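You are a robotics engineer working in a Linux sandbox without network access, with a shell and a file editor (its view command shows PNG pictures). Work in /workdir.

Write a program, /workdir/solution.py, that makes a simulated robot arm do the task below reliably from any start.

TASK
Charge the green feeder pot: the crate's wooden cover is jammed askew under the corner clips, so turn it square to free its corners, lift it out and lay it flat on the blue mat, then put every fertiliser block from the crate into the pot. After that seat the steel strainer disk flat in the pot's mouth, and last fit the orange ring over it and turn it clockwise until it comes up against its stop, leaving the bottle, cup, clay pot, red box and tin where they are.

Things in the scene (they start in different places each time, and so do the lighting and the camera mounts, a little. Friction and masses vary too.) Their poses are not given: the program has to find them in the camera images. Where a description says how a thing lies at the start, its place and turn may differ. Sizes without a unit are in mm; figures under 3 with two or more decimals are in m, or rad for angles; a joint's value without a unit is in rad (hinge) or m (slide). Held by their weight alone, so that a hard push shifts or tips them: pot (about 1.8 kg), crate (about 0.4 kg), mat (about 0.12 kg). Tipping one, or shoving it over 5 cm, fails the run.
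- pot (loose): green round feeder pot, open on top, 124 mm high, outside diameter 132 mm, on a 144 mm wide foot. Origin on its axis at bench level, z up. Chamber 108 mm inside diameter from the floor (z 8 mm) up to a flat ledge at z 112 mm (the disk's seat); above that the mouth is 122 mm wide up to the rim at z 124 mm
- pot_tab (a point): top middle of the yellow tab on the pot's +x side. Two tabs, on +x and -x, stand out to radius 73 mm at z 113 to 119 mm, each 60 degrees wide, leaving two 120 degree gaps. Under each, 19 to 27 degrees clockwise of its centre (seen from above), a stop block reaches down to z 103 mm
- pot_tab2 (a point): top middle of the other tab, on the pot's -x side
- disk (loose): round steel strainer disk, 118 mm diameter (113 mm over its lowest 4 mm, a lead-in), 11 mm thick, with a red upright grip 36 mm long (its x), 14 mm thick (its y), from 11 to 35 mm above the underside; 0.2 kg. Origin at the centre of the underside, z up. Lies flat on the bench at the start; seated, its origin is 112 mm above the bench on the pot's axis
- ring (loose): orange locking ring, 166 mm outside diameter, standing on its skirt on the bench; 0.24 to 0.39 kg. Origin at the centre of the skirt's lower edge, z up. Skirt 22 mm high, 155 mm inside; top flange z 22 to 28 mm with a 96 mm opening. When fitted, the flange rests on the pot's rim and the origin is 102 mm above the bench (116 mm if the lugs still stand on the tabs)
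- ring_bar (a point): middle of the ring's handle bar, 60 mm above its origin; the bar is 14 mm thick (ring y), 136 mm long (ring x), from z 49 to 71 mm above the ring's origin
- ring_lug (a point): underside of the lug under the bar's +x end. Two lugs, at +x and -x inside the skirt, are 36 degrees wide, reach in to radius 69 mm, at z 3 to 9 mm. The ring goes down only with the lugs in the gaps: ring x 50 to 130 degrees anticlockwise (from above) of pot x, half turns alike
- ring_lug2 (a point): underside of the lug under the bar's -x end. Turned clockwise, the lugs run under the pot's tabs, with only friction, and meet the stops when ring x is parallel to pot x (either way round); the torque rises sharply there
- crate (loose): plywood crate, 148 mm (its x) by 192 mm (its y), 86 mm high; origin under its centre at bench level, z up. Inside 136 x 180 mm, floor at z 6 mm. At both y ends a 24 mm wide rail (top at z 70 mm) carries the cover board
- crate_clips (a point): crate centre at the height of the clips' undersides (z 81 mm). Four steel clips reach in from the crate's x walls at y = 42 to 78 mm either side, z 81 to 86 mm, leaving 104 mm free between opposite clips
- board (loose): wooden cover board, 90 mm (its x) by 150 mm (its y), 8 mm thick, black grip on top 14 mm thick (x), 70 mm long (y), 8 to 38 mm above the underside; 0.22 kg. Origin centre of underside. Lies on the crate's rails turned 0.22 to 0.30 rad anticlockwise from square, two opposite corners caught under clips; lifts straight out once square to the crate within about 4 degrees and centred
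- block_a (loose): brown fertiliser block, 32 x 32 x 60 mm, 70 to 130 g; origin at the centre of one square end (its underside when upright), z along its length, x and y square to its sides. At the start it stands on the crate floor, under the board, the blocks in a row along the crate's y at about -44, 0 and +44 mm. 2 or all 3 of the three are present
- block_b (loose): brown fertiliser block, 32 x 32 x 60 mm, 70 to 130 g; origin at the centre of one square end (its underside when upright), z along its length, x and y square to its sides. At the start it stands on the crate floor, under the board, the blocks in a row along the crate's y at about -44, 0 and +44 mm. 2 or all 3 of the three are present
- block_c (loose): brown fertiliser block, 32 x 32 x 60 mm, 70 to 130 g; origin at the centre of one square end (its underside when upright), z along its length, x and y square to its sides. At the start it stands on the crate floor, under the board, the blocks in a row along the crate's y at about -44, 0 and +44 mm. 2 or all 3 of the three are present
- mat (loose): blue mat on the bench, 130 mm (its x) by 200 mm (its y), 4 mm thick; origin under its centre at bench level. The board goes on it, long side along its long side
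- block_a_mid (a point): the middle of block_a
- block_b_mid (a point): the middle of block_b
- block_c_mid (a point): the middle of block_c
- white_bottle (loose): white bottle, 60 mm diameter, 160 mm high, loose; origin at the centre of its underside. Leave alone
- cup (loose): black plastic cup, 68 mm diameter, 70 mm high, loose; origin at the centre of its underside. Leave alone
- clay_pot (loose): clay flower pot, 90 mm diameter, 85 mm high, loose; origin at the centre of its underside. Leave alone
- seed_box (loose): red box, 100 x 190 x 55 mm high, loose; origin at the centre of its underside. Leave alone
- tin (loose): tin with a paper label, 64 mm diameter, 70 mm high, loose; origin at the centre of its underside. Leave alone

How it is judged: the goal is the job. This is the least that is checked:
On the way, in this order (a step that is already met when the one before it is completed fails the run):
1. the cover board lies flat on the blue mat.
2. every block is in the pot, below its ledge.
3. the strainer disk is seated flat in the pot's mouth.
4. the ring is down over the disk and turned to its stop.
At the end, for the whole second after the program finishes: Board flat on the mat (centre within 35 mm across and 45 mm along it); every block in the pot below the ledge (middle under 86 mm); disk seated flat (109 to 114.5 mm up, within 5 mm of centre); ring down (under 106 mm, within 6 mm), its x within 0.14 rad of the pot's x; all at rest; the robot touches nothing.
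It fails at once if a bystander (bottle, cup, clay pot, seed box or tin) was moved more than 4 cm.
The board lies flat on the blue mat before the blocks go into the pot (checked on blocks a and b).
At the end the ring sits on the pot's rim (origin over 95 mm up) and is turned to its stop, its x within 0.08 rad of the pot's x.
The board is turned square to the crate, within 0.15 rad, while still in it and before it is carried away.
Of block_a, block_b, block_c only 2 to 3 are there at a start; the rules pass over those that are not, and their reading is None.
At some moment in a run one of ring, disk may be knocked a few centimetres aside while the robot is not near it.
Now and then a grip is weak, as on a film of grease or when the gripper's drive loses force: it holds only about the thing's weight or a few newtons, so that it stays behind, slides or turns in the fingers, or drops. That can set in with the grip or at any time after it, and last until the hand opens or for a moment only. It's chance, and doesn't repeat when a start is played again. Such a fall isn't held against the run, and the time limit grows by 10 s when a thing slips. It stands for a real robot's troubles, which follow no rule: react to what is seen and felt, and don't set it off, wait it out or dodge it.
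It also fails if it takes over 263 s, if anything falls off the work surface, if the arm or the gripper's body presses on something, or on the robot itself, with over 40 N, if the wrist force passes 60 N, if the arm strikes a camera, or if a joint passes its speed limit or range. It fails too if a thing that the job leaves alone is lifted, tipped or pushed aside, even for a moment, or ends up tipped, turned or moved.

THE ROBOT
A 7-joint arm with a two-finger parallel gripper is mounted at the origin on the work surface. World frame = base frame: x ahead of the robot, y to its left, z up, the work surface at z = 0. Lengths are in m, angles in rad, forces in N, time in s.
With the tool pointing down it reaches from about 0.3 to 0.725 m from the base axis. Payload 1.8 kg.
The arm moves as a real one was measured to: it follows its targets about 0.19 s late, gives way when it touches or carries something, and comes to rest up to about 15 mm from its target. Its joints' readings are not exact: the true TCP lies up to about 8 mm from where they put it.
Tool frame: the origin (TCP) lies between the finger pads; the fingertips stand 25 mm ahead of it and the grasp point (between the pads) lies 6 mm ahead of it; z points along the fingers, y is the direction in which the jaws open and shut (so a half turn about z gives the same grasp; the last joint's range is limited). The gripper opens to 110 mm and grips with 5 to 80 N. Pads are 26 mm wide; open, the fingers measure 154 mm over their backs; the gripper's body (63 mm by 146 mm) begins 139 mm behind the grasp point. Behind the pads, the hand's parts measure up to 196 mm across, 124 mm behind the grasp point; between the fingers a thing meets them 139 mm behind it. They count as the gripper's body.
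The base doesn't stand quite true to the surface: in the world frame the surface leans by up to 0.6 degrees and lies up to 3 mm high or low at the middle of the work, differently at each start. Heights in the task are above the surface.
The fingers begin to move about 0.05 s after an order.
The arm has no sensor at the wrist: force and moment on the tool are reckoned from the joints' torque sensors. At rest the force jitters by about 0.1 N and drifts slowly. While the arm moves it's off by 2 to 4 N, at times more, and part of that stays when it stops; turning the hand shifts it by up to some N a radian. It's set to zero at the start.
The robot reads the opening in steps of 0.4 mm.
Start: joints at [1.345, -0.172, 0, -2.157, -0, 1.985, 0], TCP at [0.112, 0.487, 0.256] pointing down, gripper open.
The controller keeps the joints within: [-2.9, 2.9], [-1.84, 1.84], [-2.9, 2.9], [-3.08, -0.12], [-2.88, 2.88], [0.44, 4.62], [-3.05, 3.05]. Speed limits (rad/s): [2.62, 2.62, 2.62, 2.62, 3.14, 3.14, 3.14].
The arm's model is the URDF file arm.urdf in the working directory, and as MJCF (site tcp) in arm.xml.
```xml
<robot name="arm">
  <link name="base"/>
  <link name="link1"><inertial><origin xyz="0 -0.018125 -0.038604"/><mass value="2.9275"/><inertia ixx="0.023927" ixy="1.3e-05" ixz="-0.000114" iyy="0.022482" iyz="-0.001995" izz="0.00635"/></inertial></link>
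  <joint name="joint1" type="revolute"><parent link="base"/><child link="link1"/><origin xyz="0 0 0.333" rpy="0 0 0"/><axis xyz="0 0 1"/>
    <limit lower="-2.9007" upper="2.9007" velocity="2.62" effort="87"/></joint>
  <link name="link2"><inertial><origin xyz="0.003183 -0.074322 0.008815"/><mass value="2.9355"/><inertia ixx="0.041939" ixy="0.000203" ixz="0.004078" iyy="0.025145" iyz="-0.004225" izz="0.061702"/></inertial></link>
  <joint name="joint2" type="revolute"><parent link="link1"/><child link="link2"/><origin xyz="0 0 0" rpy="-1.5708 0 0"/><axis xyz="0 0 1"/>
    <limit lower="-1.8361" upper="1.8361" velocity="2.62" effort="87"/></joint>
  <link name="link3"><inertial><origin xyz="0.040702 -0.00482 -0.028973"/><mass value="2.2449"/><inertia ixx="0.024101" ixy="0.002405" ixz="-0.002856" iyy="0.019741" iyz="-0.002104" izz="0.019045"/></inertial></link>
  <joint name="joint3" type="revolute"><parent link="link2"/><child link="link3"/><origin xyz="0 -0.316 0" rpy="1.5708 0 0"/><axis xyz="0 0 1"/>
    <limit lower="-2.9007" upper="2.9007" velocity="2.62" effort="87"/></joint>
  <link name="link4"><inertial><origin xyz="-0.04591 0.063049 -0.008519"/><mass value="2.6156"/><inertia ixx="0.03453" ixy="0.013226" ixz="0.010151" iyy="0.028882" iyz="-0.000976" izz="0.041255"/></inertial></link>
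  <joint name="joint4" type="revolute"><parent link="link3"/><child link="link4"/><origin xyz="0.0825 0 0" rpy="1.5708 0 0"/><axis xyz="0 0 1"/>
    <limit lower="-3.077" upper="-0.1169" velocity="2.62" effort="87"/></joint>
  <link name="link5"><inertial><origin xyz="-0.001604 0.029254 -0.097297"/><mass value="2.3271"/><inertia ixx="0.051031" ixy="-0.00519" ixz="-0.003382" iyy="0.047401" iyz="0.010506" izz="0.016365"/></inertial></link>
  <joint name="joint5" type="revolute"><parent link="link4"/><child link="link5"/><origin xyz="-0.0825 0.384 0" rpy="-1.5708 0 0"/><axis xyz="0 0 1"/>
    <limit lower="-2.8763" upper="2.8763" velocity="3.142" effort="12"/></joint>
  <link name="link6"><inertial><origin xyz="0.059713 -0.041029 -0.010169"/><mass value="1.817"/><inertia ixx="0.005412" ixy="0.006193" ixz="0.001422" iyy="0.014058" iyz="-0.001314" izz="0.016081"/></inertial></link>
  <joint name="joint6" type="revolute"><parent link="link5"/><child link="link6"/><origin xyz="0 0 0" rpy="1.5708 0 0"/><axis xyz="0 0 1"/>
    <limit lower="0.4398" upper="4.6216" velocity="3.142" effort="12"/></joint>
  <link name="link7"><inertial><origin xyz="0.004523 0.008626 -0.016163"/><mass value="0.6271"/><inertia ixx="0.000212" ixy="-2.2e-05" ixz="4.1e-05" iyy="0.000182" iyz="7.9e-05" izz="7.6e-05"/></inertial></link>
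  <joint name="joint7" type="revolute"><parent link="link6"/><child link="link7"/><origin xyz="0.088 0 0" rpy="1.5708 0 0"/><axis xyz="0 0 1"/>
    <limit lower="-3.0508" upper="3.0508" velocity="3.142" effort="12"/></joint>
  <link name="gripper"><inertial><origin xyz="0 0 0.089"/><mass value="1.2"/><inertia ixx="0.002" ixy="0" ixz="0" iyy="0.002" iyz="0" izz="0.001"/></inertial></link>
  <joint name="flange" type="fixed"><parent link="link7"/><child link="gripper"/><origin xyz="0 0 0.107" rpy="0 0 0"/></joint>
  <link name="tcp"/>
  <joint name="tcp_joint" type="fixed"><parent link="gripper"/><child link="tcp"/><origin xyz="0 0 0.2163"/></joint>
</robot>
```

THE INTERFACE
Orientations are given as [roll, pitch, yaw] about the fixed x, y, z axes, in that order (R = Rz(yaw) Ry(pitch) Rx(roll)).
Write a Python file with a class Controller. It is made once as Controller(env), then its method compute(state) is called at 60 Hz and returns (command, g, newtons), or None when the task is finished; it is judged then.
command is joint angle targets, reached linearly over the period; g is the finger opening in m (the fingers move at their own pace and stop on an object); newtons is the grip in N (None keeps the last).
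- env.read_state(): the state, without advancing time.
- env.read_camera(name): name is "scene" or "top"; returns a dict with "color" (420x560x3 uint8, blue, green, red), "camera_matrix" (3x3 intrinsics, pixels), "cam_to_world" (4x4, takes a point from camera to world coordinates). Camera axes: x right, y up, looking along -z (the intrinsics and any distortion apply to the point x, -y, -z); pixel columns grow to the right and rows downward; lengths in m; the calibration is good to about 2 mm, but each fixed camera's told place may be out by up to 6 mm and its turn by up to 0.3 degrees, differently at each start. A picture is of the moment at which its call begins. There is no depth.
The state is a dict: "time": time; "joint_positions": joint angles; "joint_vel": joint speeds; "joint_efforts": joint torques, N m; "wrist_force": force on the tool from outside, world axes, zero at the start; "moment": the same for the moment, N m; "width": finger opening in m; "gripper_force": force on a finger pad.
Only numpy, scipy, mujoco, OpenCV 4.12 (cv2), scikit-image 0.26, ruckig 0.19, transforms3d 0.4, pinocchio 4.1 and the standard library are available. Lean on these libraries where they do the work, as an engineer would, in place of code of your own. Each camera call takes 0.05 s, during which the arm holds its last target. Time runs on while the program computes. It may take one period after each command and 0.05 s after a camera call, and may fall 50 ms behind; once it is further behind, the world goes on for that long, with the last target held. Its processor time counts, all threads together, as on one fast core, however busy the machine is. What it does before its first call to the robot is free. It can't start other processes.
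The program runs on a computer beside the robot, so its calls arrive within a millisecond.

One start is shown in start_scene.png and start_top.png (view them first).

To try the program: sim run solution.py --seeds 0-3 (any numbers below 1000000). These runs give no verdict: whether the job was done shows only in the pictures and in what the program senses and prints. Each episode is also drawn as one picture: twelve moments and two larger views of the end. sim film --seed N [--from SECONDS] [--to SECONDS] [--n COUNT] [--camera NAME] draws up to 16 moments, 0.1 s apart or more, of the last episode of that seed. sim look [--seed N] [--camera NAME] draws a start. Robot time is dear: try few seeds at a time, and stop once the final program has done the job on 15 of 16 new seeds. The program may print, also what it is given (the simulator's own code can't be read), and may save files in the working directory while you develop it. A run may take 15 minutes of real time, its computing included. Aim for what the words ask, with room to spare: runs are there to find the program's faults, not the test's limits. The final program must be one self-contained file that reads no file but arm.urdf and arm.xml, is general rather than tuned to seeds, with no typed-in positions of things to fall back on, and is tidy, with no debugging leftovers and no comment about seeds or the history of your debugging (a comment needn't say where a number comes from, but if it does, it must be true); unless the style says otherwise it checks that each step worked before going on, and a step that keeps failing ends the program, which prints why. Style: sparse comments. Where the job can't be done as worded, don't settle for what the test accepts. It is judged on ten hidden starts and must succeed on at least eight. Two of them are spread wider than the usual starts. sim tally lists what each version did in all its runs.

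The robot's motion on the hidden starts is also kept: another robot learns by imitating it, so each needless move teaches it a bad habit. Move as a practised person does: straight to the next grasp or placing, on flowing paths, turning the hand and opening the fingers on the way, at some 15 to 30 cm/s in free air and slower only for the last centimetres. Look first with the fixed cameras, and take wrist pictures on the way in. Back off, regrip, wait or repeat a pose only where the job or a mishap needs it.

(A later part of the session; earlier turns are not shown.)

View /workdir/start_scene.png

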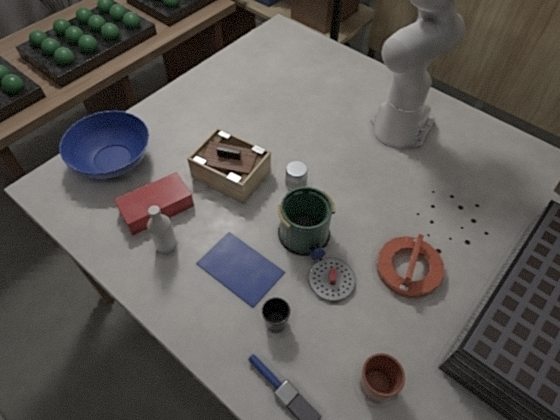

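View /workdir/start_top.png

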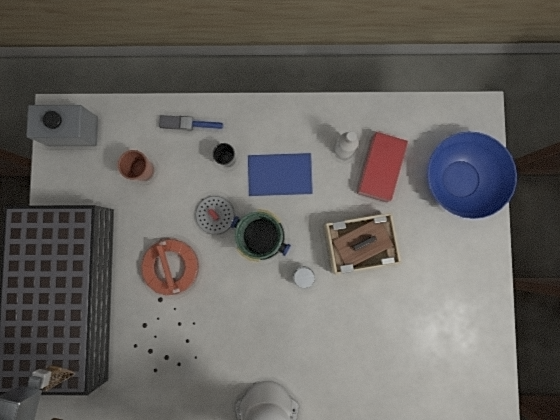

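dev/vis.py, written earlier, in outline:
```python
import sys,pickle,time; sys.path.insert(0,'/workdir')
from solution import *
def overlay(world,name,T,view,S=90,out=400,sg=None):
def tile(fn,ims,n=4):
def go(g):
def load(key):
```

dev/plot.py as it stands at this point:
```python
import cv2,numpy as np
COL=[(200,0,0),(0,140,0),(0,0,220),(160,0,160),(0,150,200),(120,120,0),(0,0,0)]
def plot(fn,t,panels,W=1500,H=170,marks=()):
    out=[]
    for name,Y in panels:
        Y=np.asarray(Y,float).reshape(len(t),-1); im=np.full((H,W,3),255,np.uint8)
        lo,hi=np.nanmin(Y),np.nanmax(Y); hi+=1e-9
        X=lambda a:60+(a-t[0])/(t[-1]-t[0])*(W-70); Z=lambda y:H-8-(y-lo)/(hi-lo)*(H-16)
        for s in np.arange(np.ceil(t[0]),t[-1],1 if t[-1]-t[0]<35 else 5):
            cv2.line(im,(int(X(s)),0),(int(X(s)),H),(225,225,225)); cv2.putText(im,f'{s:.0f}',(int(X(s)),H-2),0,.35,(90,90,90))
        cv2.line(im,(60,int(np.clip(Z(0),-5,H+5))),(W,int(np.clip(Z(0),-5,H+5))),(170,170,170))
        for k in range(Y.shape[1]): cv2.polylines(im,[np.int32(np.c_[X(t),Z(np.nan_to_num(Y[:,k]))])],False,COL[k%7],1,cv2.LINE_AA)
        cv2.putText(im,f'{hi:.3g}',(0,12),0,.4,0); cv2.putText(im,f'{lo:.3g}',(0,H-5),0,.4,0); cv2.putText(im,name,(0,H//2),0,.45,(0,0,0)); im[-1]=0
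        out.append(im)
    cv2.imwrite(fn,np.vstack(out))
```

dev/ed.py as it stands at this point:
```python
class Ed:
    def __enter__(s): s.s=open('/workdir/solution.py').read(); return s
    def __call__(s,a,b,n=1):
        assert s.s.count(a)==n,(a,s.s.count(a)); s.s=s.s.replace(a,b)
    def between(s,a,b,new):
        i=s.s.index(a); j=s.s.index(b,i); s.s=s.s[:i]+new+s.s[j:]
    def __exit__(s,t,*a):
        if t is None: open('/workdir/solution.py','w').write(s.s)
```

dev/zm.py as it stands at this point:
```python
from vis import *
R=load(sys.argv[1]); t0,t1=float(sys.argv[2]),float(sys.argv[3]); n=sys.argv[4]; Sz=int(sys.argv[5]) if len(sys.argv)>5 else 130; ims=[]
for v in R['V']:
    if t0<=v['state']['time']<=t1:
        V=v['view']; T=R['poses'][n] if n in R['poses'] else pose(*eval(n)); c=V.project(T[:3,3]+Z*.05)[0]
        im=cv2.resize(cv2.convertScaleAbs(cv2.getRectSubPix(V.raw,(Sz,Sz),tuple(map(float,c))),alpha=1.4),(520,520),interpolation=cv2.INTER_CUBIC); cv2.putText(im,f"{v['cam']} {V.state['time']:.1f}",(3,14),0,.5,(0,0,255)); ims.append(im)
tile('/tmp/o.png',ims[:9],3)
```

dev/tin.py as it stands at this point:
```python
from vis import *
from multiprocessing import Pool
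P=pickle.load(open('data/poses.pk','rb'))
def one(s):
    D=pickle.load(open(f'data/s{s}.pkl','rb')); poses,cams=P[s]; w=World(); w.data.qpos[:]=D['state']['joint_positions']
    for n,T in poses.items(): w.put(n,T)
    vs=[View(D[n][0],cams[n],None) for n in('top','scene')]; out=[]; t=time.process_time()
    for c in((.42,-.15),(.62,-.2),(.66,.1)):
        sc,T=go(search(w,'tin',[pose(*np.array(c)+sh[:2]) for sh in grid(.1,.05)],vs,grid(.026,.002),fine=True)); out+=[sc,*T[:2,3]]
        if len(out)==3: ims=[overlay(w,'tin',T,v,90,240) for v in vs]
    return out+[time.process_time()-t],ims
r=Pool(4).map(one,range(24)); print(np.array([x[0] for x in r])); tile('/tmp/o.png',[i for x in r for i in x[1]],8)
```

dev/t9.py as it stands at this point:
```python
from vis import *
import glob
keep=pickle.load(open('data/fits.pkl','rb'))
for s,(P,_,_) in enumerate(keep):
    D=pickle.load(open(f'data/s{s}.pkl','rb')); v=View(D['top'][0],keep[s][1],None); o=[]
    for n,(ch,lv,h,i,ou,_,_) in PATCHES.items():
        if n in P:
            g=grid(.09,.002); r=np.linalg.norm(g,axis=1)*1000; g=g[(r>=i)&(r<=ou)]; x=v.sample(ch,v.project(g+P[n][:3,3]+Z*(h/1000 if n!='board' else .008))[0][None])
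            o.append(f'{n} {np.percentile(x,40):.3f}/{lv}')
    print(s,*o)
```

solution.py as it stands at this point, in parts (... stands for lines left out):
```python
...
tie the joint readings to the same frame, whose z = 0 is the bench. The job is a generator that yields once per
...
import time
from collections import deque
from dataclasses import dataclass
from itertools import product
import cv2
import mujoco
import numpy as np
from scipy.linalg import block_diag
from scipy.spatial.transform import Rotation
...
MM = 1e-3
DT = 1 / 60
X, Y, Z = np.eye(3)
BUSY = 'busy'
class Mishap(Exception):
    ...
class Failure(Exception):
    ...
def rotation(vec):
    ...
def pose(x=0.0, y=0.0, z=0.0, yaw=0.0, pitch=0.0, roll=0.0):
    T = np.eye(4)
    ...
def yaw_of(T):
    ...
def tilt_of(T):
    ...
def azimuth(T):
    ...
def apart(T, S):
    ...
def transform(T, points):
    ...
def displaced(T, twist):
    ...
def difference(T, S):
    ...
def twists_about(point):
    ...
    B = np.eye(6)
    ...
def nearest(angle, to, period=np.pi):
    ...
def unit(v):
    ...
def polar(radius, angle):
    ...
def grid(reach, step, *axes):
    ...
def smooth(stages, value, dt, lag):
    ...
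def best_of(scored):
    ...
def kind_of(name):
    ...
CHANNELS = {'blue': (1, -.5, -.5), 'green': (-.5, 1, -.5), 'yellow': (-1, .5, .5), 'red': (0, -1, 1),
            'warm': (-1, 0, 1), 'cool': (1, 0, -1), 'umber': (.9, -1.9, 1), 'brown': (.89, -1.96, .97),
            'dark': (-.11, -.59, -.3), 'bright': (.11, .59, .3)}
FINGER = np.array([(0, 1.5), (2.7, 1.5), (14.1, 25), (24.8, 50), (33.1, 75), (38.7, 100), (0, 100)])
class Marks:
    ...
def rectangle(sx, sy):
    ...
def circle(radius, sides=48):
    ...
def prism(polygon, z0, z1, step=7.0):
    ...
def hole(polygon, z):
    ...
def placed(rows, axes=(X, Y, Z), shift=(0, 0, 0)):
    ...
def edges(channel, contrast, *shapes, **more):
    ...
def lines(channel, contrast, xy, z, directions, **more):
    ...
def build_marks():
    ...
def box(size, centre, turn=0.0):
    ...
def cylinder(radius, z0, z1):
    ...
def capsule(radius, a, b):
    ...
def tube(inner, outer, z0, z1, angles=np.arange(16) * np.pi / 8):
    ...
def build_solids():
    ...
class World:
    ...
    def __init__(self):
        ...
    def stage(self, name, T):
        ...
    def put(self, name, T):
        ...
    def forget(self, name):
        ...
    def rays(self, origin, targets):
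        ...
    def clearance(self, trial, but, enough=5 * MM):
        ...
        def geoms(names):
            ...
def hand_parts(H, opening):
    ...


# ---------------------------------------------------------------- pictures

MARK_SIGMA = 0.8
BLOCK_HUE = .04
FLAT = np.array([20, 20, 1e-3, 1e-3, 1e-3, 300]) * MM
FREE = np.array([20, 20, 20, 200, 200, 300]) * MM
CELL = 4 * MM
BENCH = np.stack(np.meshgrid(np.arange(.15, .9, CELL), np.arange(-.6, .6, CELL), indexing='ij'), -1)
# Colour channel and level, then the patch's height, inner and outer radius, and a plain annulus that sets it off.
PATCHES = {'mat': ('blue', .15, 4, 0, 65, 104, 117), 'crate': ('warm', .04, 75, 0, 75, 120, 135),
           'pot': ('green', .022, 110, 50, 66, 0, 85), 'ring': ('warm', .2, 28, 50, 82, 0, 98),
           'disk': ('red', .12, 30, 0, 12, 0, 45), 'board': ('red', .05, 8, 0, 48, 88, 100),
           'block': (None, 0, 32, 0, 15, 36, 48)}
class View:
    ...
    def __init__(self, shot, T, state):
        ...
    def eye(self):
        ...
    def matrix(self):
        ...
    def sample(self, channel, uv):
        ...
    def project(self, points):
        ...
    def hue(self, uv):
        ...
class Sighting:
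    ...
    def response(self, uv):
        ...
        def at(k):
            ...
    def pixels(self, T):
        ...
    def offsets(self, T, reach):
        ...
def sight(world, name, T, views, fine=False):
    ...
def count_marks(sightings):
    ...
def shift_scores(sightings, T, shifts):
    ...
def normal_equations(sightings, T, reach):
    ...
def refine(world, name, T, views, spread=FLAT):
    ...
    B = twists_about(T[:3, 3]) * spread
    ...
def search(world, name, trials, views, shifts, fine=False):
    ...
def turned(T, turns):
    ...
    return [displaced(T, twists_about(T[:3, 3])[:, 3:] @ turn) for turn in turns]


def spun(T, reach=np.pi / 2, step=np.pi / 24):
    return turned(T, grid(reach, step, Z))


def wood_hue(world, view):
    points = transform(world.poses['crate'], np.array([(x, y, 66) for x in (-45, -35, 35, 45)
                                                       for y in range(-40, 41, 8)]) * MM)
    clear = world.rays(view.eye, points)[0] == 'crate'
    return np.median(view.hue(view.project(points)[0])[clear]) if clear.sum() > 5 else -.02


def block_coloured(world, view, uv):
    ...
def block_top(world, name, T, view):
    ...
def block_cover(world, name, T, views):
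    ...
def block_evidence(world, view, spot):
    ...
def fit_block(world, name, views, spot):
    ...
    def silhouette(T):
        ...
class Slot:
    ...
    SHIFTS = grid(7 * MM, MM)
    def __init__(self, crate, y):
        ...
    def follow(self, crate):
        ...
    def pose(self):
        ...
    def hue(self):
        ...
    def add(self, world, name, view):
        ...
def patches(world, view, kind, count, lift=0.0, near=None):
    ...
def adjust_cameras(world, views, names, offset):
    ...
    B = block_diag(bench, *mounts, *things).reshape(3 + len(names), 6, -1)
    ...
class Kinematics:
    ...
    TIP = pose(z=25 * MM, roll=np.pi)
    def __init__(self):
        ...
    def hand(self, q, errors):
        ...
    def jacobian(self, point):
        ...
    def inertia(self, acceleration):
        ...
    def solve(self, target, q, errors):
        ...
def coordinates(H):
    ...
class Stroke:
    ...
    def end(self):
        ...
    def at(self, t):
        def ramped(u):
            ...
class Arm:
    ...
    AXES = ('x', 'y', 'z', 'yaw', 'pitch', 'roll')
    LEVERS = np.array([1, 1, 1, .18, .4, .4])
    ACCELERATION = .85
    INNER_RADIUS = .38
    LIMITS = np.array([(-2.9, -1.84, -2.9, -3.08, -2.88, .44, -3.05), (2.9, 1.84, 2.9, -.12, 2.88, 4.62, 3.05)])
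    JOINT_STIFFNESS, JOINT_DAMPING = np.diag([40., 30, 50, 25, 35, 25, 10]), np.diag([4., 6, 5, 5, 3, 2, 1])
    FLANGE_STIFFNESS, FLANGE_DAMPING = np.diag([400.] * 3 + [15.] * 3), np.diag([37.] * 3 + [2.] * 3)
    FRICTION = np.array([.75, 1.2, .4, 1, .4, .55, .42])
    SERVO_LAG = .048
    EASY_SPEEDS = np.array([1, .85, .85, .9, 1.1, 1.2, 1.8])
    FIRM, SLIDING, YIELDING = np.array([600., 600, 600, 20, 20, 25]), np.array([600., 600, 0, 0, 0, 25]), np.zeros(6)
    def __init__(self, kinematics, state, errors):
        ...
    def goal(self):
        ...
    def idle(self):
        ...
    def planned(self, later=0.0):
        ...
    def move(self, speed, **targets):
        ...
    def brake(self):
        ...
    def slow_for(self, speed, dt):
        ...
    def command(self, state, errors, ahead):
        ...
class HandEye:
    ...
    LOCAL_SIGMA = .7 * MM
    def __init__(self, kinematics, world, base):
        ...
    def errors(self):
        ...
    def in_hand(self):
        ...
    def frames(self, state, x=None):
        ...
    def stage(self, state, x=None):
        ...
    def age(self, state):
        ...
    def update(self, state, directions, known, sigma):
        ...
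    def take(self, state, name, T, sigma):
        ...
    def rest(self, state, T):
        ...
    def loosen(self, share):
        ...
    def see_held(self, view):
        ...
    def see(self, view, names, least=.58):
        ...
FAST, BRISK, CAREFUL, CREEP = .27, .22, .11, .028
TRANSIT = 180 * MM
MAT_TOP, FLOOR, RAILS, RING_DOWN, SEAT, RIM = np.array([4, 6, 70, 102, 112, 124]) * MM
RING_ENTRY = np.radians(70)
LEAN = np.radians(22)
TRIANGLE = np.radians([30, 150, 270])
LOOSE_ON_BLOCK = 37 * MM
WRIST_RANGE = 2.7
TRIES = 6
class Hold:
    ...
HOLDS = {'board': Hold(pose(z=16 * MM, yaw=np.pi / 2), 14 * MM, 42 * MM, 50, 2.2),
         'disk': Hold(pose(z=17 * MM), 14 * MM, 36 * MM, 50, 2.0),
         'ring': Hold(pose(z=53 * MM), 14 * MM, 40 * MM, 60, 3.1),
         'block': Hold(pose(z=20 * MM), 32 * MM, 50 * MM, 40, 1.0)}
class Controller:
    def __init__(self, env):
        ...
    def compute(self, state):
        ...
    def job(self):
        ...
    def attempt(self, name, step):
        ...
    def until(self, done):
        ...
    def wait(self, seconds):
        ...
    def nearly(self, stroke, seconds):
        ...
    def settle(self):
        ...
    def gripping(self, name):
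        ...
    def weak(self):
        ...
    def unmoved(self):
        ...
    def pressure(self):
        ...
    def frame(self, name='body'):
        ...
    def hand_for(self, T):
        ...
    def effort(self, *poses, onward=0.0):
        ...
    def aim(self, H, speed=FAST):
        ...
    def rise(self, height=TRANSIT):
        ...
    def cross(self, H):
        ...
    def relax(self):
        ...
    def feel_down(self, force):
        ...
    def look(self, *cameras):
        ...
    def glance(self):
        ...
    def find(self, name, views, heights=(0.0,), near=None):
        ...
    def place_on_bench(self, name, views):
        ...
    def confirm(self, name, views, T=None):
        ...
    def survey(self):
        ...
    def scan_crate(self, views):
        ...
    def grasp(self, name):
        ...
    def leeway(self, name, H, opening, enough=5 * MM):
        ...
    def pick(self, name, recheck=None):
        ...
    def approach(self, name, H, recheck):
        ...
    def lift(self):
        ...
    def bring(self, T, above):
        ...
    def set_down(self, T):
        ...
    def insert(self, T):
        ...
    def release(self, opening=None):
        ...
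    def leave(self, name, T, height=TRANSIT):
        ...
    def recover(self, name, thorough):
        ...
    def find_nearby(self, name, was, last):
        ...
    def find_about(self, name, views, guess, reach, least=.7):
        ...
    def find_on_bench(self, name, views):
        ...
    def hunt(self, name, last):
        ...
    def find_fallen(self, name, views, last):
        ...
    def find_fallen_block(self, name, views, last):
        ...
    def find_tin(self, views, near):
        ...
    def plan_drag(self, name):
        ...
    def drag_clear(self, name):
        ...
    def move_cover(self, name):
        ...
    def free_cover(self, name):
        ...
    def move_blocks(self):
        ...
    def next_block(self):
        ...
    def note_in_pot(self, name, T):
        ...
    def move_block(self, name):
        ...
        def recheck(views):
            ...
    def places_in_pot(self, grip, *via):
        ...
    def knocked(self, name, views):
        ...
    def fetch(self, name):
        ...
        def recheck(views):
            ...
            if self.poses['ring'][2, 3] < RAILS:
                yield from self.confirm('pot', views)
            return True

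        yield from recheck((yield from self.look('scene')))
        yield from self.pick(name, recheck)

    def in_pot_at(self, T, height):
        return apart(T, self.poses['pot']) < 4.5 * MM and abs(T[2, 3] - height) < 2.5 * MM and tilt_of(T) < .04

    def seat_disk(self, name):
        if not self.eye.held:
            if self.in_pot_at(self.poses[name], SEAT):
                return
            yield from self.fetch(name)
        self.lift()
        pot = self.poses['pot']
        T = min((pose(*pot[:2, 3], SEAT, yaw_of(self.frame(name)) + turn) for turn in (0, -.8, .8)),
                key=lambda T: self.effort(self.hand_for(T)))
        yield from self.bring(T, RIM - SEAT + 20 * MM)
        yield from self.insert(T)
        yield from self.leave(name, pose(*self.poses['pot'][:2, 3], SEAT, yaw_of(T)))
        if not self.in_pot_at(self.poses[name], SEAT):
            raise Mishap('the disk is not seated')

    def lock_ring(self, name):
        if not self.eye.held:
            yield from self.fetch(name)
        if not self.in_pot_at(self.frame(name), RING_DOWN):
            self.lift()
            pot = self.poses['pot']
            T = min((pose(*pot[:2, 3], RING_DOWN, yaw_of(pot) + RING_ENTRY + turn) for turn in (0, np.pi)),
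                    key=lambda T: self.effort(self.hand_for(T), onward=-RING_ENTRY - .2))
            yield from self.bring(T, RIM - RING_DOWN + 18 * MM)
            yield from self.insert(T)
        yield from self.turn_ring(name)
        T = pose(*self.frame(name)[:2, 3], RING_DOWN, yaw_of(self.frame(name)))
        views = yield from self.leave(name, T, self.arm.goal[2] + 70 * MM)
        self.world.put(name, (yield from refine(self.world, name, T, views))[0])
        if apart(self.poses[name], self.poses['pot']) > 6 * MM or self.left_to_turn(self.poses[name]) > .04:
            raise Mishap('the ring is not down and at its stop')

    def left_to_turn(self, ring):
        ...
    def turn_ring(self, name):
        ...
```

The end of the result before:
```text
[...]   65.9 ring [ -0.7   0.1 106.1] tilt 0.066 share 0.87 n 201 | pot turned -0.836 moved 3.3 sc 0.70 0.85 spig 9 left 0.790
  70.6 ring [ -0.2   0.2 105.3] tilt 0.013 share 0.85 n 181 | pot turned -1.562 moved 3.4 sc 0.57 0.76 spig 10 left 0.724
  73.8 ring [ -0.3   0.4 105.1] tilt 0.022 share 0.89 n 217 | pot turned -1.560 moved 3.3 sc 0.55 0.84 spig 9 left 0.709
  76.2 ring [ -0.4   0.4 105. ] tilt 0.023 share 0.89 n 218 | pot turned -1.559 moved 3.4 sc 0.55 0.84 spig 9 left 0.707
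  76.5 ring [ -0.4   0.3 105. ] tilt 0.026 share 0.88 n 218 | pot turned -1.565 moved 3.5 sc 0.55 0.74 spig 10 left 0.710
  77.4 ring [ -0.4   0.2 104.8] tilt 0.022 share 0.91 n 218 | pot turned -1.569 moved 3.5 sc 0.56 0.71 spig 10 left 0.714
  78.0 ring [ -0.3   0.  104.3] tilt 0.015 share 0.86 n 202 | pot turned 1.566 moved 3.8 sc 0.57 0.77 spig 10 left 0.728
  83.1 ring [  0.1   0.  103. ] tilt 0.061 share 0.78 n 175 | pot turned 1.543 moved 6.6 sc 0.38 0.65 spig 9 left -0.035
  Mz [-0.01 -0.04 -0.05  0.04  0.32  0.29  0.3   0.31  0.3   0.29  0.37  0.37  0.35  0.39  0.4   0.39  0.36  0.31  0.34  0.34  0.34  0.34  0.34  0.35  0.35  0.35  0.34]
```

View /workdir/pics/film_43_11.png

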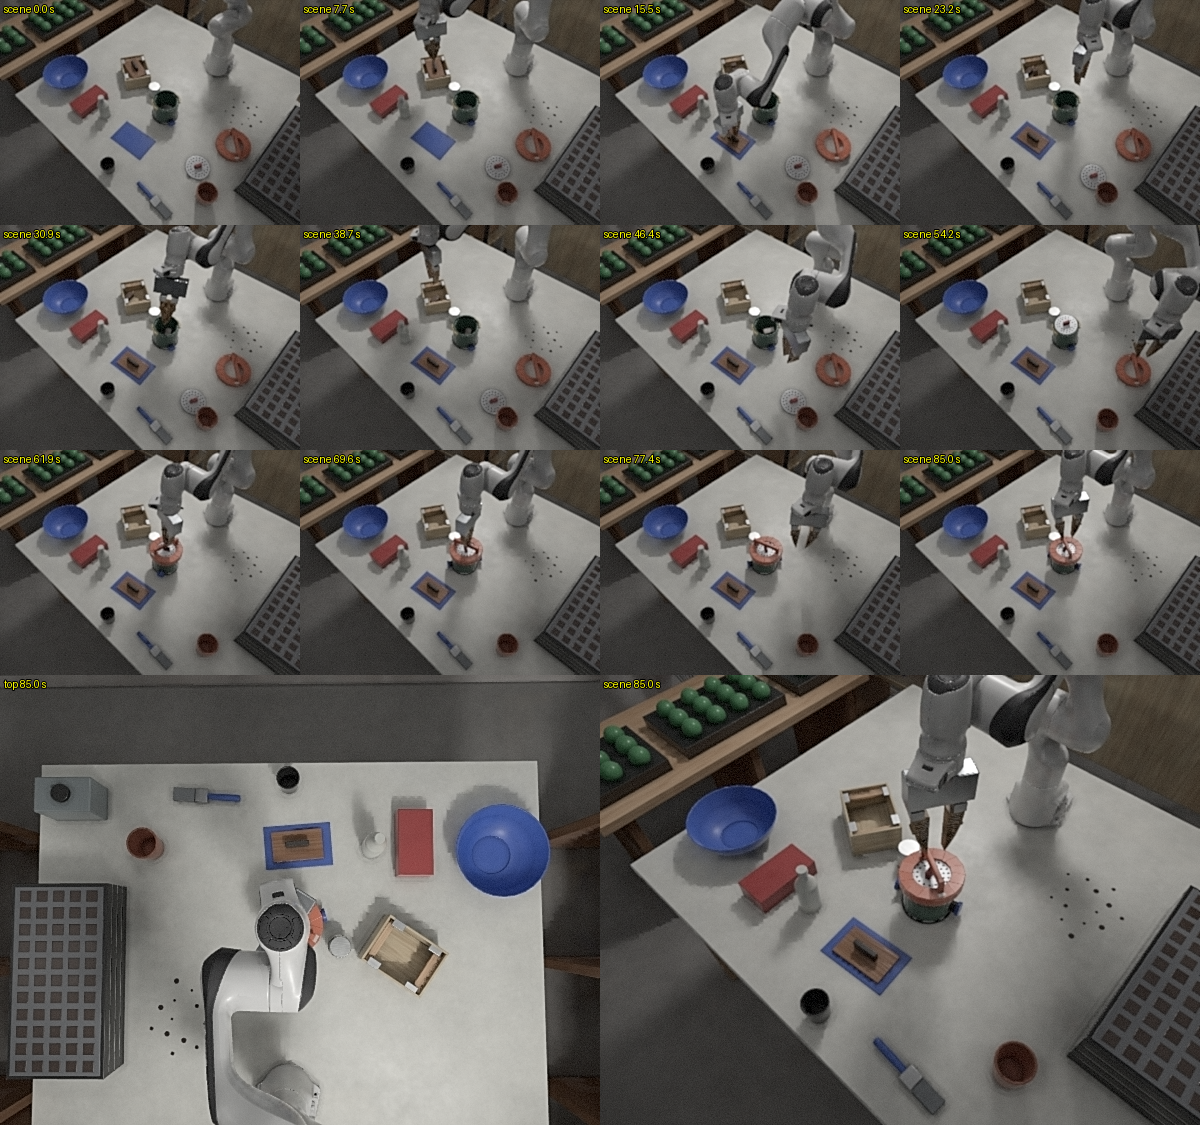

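```bash
cd /workdir && cat > dev/pr4.py <<'E'
from vis import *; from plot import plot
w=World(); ims=[]; rows=[]
for key in sys.argv[1:]:
    R=load(key); v=R['V'][-1]; P=v['poses']['pot']; restore(w,v); w.put('ring',R['poses']['ring']); V=v['view']
    v0=[u for u in R['V'] if u['cam']=='scene' and u['eye'] and u['eye'][2]=='ring'][-1]
    for u in (R['V'][1],v0,v):
        if u['eye']: restore(w,u)
        else: restore(w,R['V'][2])
        if u is v: w.put('ring',R['poses']['ring'])
        V=u['view']; sc,Q=go(search(w,'pot',spun(P,.3,.03),[V],np.zeros((1,3)))); Q,sh=go(refine(w,'pot',Q,[V]))
        c=V.project(P[:3,3]+Z*.04)[0]; im=overlay(w,'pot',Q,V,110,480); cv2.putText(im,f"{key} {V.state['time']:.1f} turned {nearest(yaw_of(Q)-yaw_of(P),0):.3f}",(3,14),0,.5,(0,0,255)); ims.append(im)
    ims.append(overlay(w,'ring',R['poses']['ring'],v['view'],110,480))
    L=[l for l in R['L'][-330:] if l['g']==0 and l['firm']==0]; off=yaw_of(v0['eye'][3]); left=np.array([nearest(yaw_of(l['hand'])+off-yaw_of(P),1) for l in L])
    k=slice(None,None,4); m=left<.3
    print(key,'left',left[m][k].round(3),'\n miss',(np.array([l['miss'][5] for l in L])[m][k]*1000).round(0),'\n Mz',np.array([l['moment'][2] for l in L])[m][k].round(2),'\n tau7',np.array([l['joint_efforts'][6] for l in L])[m][k].round(2),'\n F',np.mean([l['wrist_force'] for l in L],0),'ring vis-hand',nearest(yaw_of(R['poses']['ring'])-yaw_of(P),0)-left[-1])
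tile('/tmp/o.png',ims,4)
E
python dev/pr4.py 493318 494268 474609 449272
```

View /tmp/o.png

```text
493318 left [ 0.283  0.22   0.173  0.141  0.12   0.105  0.091  0.076  0.061  0.046  0.031  0.017  0.002 -0.013 -0.026 -0.038 -0.05  -0.061] 
 miss [-1.  5.  8.  9.  8.  6.  5.  5.  5.  5.  5.  5.  5.  5.  3.  0. -1.  3.] 
 Mz [0.25 0.22 0.23 0.35 0.29 0.32 0.25 0.19 0.32 0.22 0.2  0.24 0.25 0.42 0.5  0.65 0.63 0.57] 
 tau7 [0.54 0.46 0.5  0.65 0.63 0.72 0.65 0.58 0.7  0.62 0.57 0.63 0.66 0.77 0.88 1.04 1.05 0.74] 
 F [-0.96  -1.482  0.495] ring vis-hand 0.041179454021728734
494268 left [ 0.284  0.215  0.161  0.124  0.1    0.083  0.069  0.054  0.04   0.025  0.01  -0.004 -0.015 -0.028 -0.041 -0.055 -0.069 -0.084 -0.099 -0.111 -0.117 -0.117] 
 miss [-5.  0.  5.  7.  6.  5.  3.  2.  2.  2.  2.  1. -2. -4. -6. -7. -7. -8. -7. -4. -3. -5.] 
 Mz [-0.05 -0.17 -0.13 -0.12 -0.12 -0.18 -0.23 -0.22 -0.13 -0.15 -0.17 -0.05  0.06  0.09 -0.07 -0.01  0.07 -0.01  0.   -0.03 -0.02 -0.01] 
 tau7 [ 0.27  0.09  0.13  0.16  0.2   0.21  0.17  0.18  0.26  0.25  0.23  0.32  0.47  0.49  0.33  0.38  0.45  0.39  0.39  0.33  0.32 -0.01] 
 F [1.498 3.466 2.377] ring vis-hand 0.0006283774689948007
474609 left [ 0.292  0.229  0.182  0.15   0.129  0.114  0.1    0.085  0.07   0.056  0.041  0.026  0.011 -0.003 -0.015 -0.028 -0.041] 
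 miss [-11.  -5.  -1.  -0.  -1.  -3.  -4.  -5.  -5.  -5.  -5.  -5.  -5.  -6.  -8. -10.  -7.] 
 Mz [0.05 0.32 0.62 0.55 0.5  0.57 0.44 0.56 0.45 0.48 0.6  0.5  0.52 0.85 0.87 1.03 0.83] 
 tau7 [0.33 0.54 0.89 0.86 0.84 0.96 0.82 0.95 0.84 0.87 1.01 0.9  0.92 1.23 1.24 1.42 1.19] 
 F [ 0.094 -2.471  2.451] ring vis-hand 0.044119144049858505
449272 left [ 0.283  0.223  0.18   0.152  0.133  0.118  0.103  0.089  0.074  0.059  0.044  0.03   0.015  0.    -0.011 -0.023 -0.035] 
 miss [-17. -11.  -8.  -8.  -9. -11. -12. -12. -12. -12. -12. -12. -12. -13. -16. -18. -14.] 
 Mz [-0.03 -0.04  0.01 -0.01 -0.01 -0.07 -0.07  0.01 -0.09 -0.09 -0.11 -0.03 -0.04  0.13  0.33  0.25  0.22] 
 tau7 [0.25 0.2  0.3  0.3  0.35 0.33 0.32 0.41 0.32 0.31 0.29 0.37 0.37 0.49 0.74 0.64 0.49] 
 F [-1.056 -1.987  1.74 ] ring vis-hand 0.016362325783145337
```

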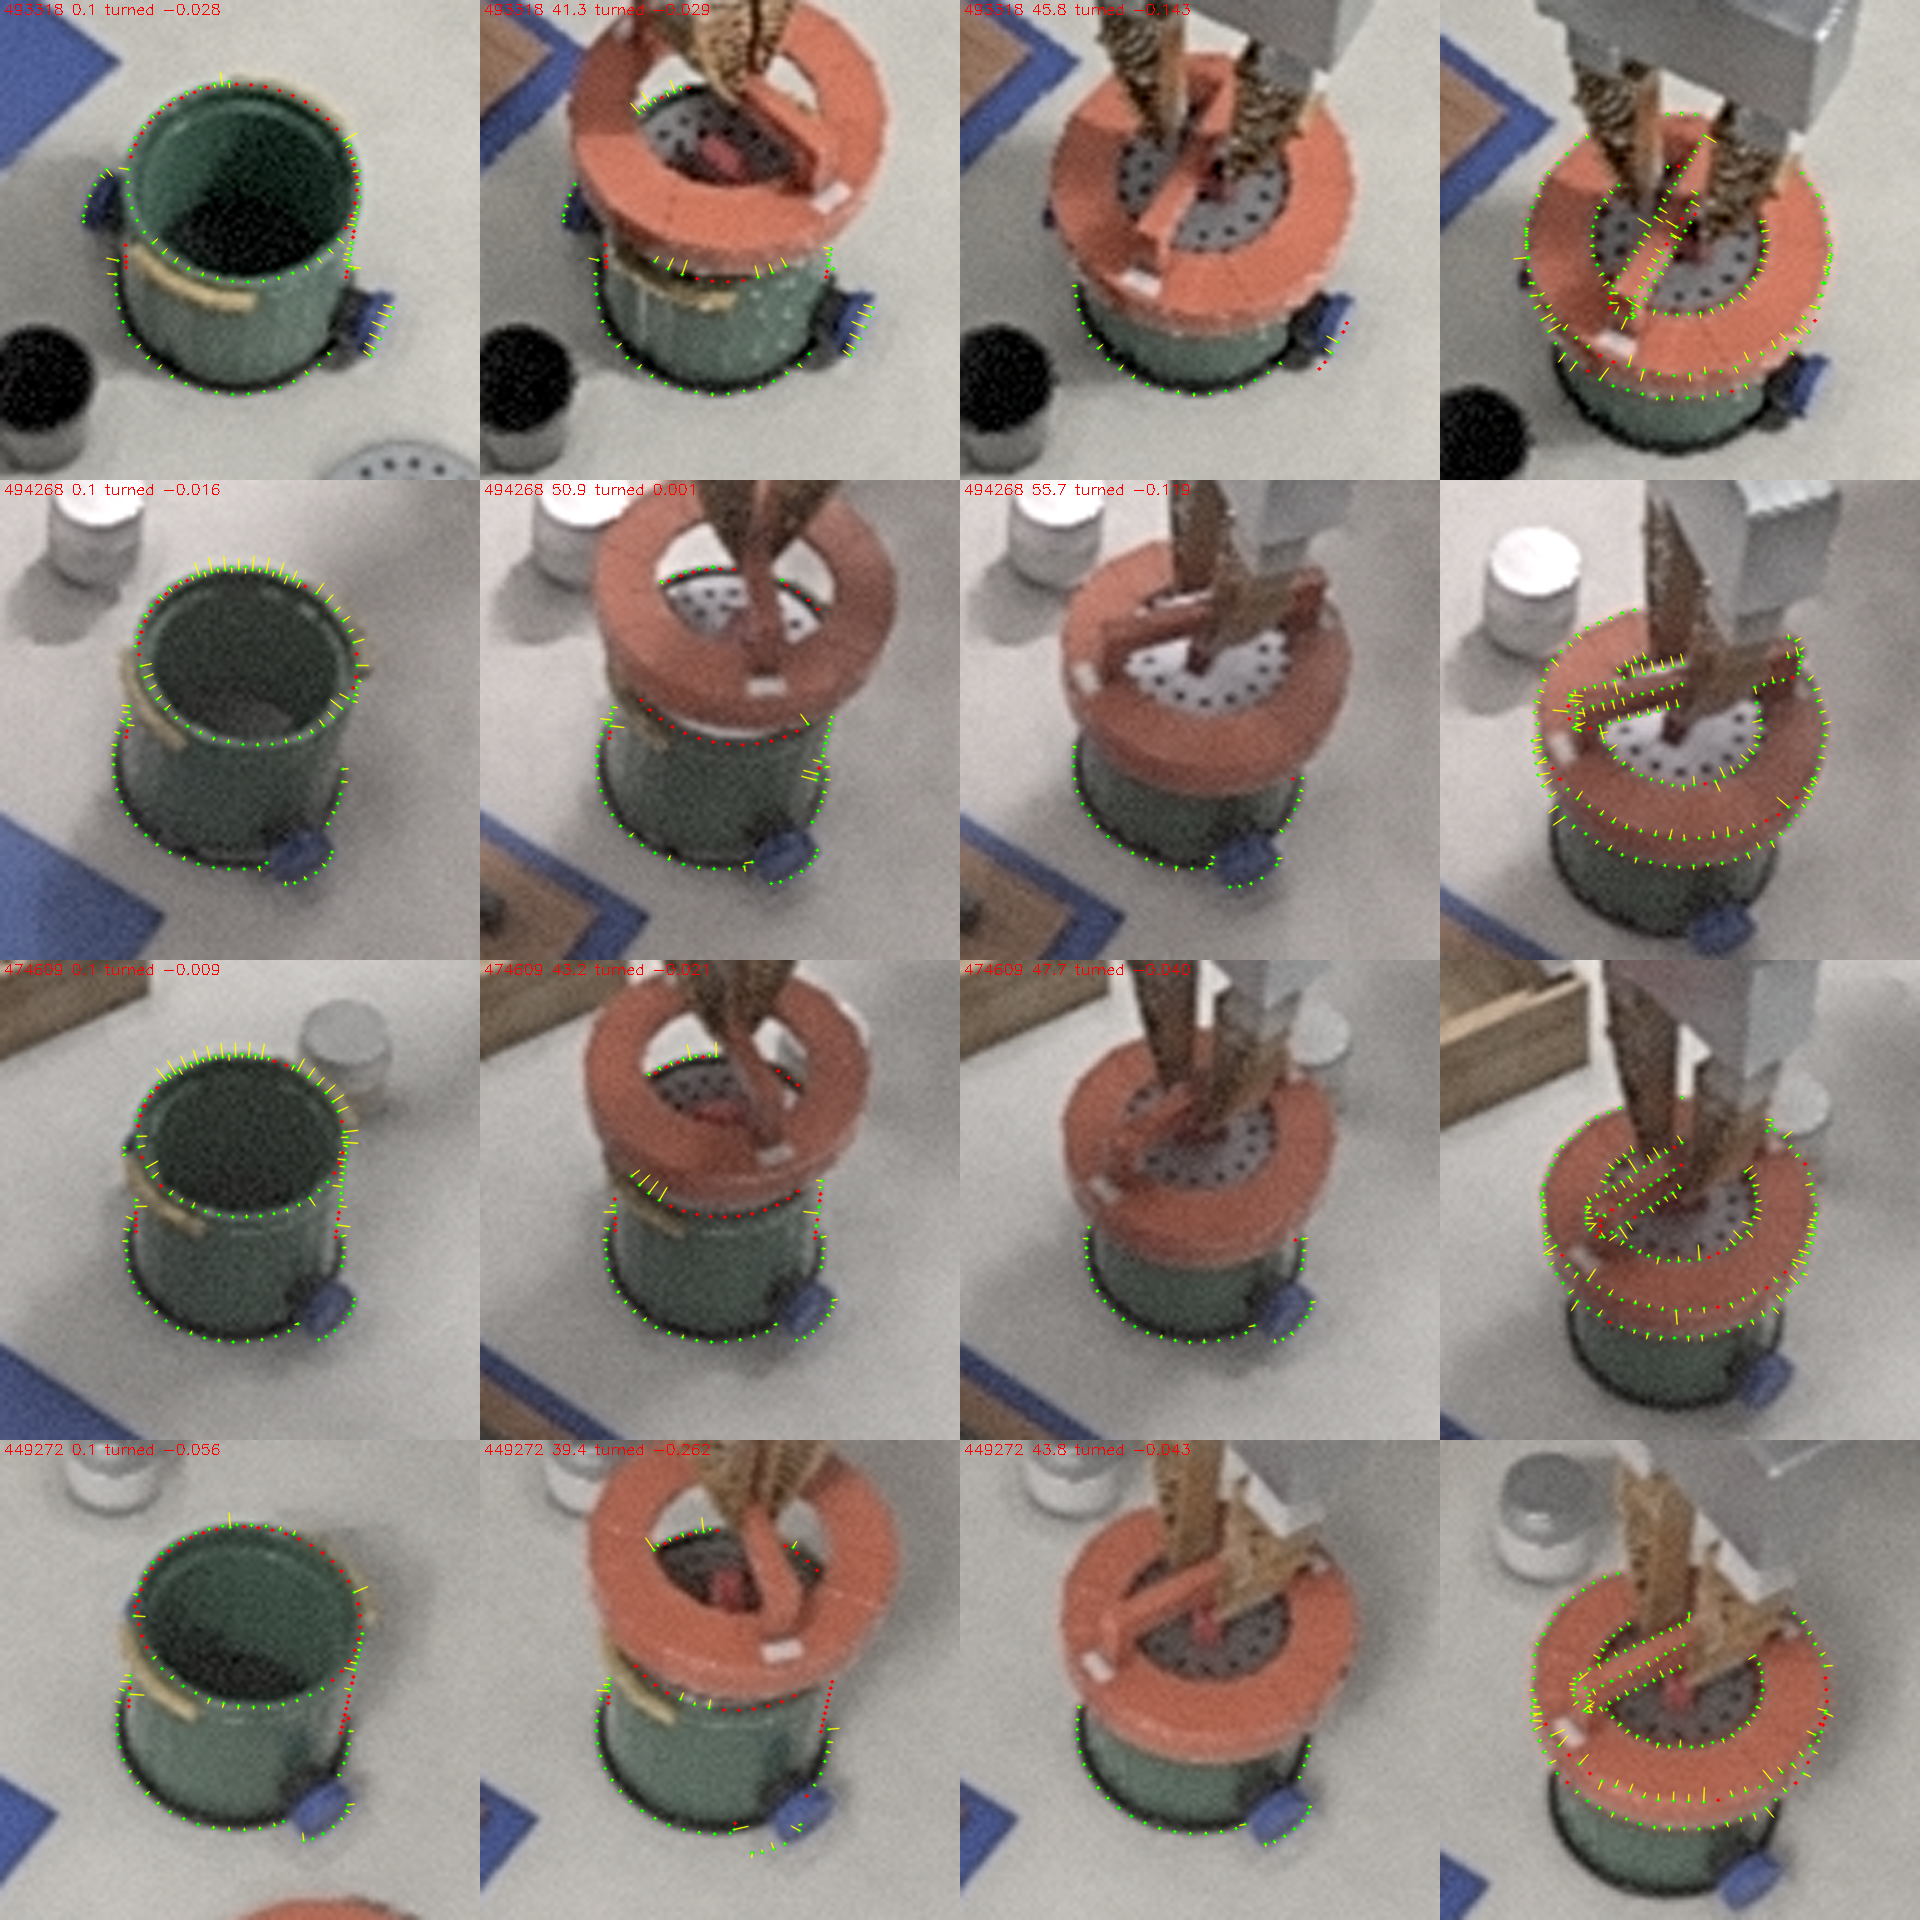

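```bash
cd /workdir && python - <<'E'
import sys; sys.path.insert(0,'dev')
from ed import Ed
with Ed() as r:
    r("FREE = np.array(","IN_SEAT = np.array([1, 1, 10, 100, 100, 300]) * MM\nFREE = np.array(")
    r("def wood_hue(",'''def turned_pot(world, view):
    """The pot's pose after it has turned on the spot, going by its blue spigot caps."""
    cap = np.r_[circle(8, 6), circle(15, 12)]
    caps = np.array([(x, y, 30 + z) for x, z in cap for y in (-92, -85, 85, 92)]) * MM
    scored = []
    for T in spun(world.poses['pot'], step=.02):
        points = transform(T, caps)
        world.stage('pot', pose(z=-5))
        telling = world.rays(view.eye, points)[0] != 'mat'
        world.stage('pot', T)
        telling &= world.rays(view.eye, points)[0] == 'spigot'
        scored.append((np.tanh(view.sample('blue', view.project(points)[0]) / .08 - .7)[telling].sum(), T))
        yield BUSY
    return best_of(scored)[1]


def wood_hue(''')
    r.between("    def in_pot_at(","    def seat_disk",'''    def disk_seated(self, views=None):
        """Whether the disk lies flat on the ledge; if it is cocked, its pose is noted."""
        T, pot = self.poses['disk'], self.poses['pot']
        if apart(T, pot) > 5 * MM or abs(T[2, 3] - SEAT) > 3 * MM or tilt_of(T) > .04:
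            return False
        views, T = views or (yield from self.look('scene')), pose(*pot[:2, 3], SEAT, yaw_of(T))
        for _ in range(2):
            T, share = yield from refine(self.world, 'disk', T, views, IN_SEAT)
        cocked = share > .7 and (tilt_of(T) > .04 or T[2, 3] > SEAT + 3 * MM)
        self.world.put('disk', T if cocked else self.poses['disk'])
        return not cocked

''')
    r("            if self.in_pot_at(self.poses[name], SEAT):","            if (yield from self.disk_seated()):")
    r("""        yield from self.leave(name, pose(*self.poses['pot'][:2, 3], SEAT, yaw_of(T)))
        if not self.in_pot_at(self.poses[name], SEAT):""","""        views = yield from self.leave(name, pose(*self.poses['pot'][:2, 3], SEAT, yaw_of(T)))
        if not (yield from self.disk_seated(views)):""")
    r("if not self.in_pot_at(self.frame(name), RING_DOWN):","if not self.ring_down(self.frame(name)):")
    i=r.s.index("        yield from self.turn_ring(name)")
    r.s=r.s[:i]+'''        home = yield from self.turn_ring(name)
        T = pose(*self.frame(name)[:2, 3], RING_DOWN, yaw_of(self.frame(name)))
        views = yield from self.leave(name, T, self.arm.goal[2] + 70 * MM)
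        T, _ = yield from refine(self.world, name, T, views)
        if not (home and self.ring_down(T) and self.left_to_turn(T) < .15):
            raise Mishap('the ring is not down and at its stop')

    def ring_down(self, ring):
        return apart(ring, self.poses['pot']) < 7 * MM and abs(ring[2, 3] - RING_DOWN) < 7 * MM

    def left_to_turn(self, ring):
        return nearest(yaw_of(ring) - yaw_of(self.poses['pot']), 1.0)

    def turn_ring(self, name):
        """Turn clockwise, quickly at first, then slowly until the wrist is held back; tells if the stop was reached."""
        def left():
            return self.left_to_turn(self.frame(name))

        self.arm.gains, self.arm.load = Arm.YIELDING, 0.0
        self.arm.move(CREEP, z=min(self.arm.goal[2], self.frame()[2, 3] - 3 * MM))
        stop = coordinates(self.frame())[3] - left()
        if left() > .25:
            yield from self.nearly(self.arm.move(.2, yaw=stop + .15), .25)
        self.arm.move(.04, yaw=min(stop, self.arm.goal[3]) - .12)
        yield from self.until(lambda: left() < .05 or self.arm.idle)
        free = self.arm.miss[5]
        yield from self.until(lambda: (self.arm.miss[5] < free - .004 and left() < .015) or self.arm.idle)
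        felt = not self.arm.idle
        self.arm.brake()
        yield from self.wait(.12)
        if not felt:
            views = yield from self.look('scene')
            self.world.put('pot', (yield from turned_pot(self.world, views[0])))
        return left() < .06
'''
E
cat > dev/pr5.py <<'E'
from vis import *
w=World()
for key in sys.argv[1:]:
    R=load(key); out=[]
    for v in [u for u in R['V'] if u['cam']=='scene' and u['eye'] and (u['eye'][2]=='ring' or u is R['V'][-1] or u['poses']['ring'][2,3]>.09)][-8:]:
        restore(w,v); P=R['V'][2]['poses']['pot']
        if v is R['V'][-1]: w.put('ring',R['poses']['ring'])
        t=time.process_time(); out.append(nearest(yaw_of(go(turned_pot(w,v['view'])))-yaw_of(P),-.9))
    print(key,np.array(out),round(time.process_time()-t,2))
P=pickle.load(open('data/poses.pk','rb')); out=[]
for s in range(24):
    D=pickle.load(open(f'data/s{s}.pkl','rb')); poses,cams=P[s]
    for n in list(w.poses): w.forget(n)
    for n in('body','finger0','finger1'): w.forget(n)
    w.data.qpos[:]=D['state']['joint_positions']
    for n,T in poses.items(): w.put(n,T)
    w.put('ring',poses['pot']@pose(z=.102)); out.append(nearest(yaw_of(go(turned_pot(w,View(D['scene'][0],cams['scene'],None))))-yaw_of(poses['pot']),0))
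print(np.array(out))
E
python dev/pr5.py 484414 494268 474283 474609 449272 474578 493318 11b
```

```text
484414 [ 0.04  0.02 -0.06] 0.19
494268 [ 0.   0.  -0.1] 0.17
474283 [-0.02  0.02  0.02  0.02  0.02 -0.02] 0.16
474609 [0. 0. 0.] 0.15
449272 [ 0.04  0.   -0.04] 0.21
474578 [-0.102 -0.042 -0.102] 0.18
493318 [0.   0.02 0.  ] 0.19
11b [-1.66  -1.68  -1.62  -1.62  -1.62  -1.62   0.662  0.642] 0.17
[ 0.    0.04  0.    0.02  0.    0.02  0.02  0.    0.04  0.04  0.02 -0.02  0.    0.    0.04 -0.02  0.    0.02  0.    0.   -0.02 -0.02  0.04  0.  ]
```

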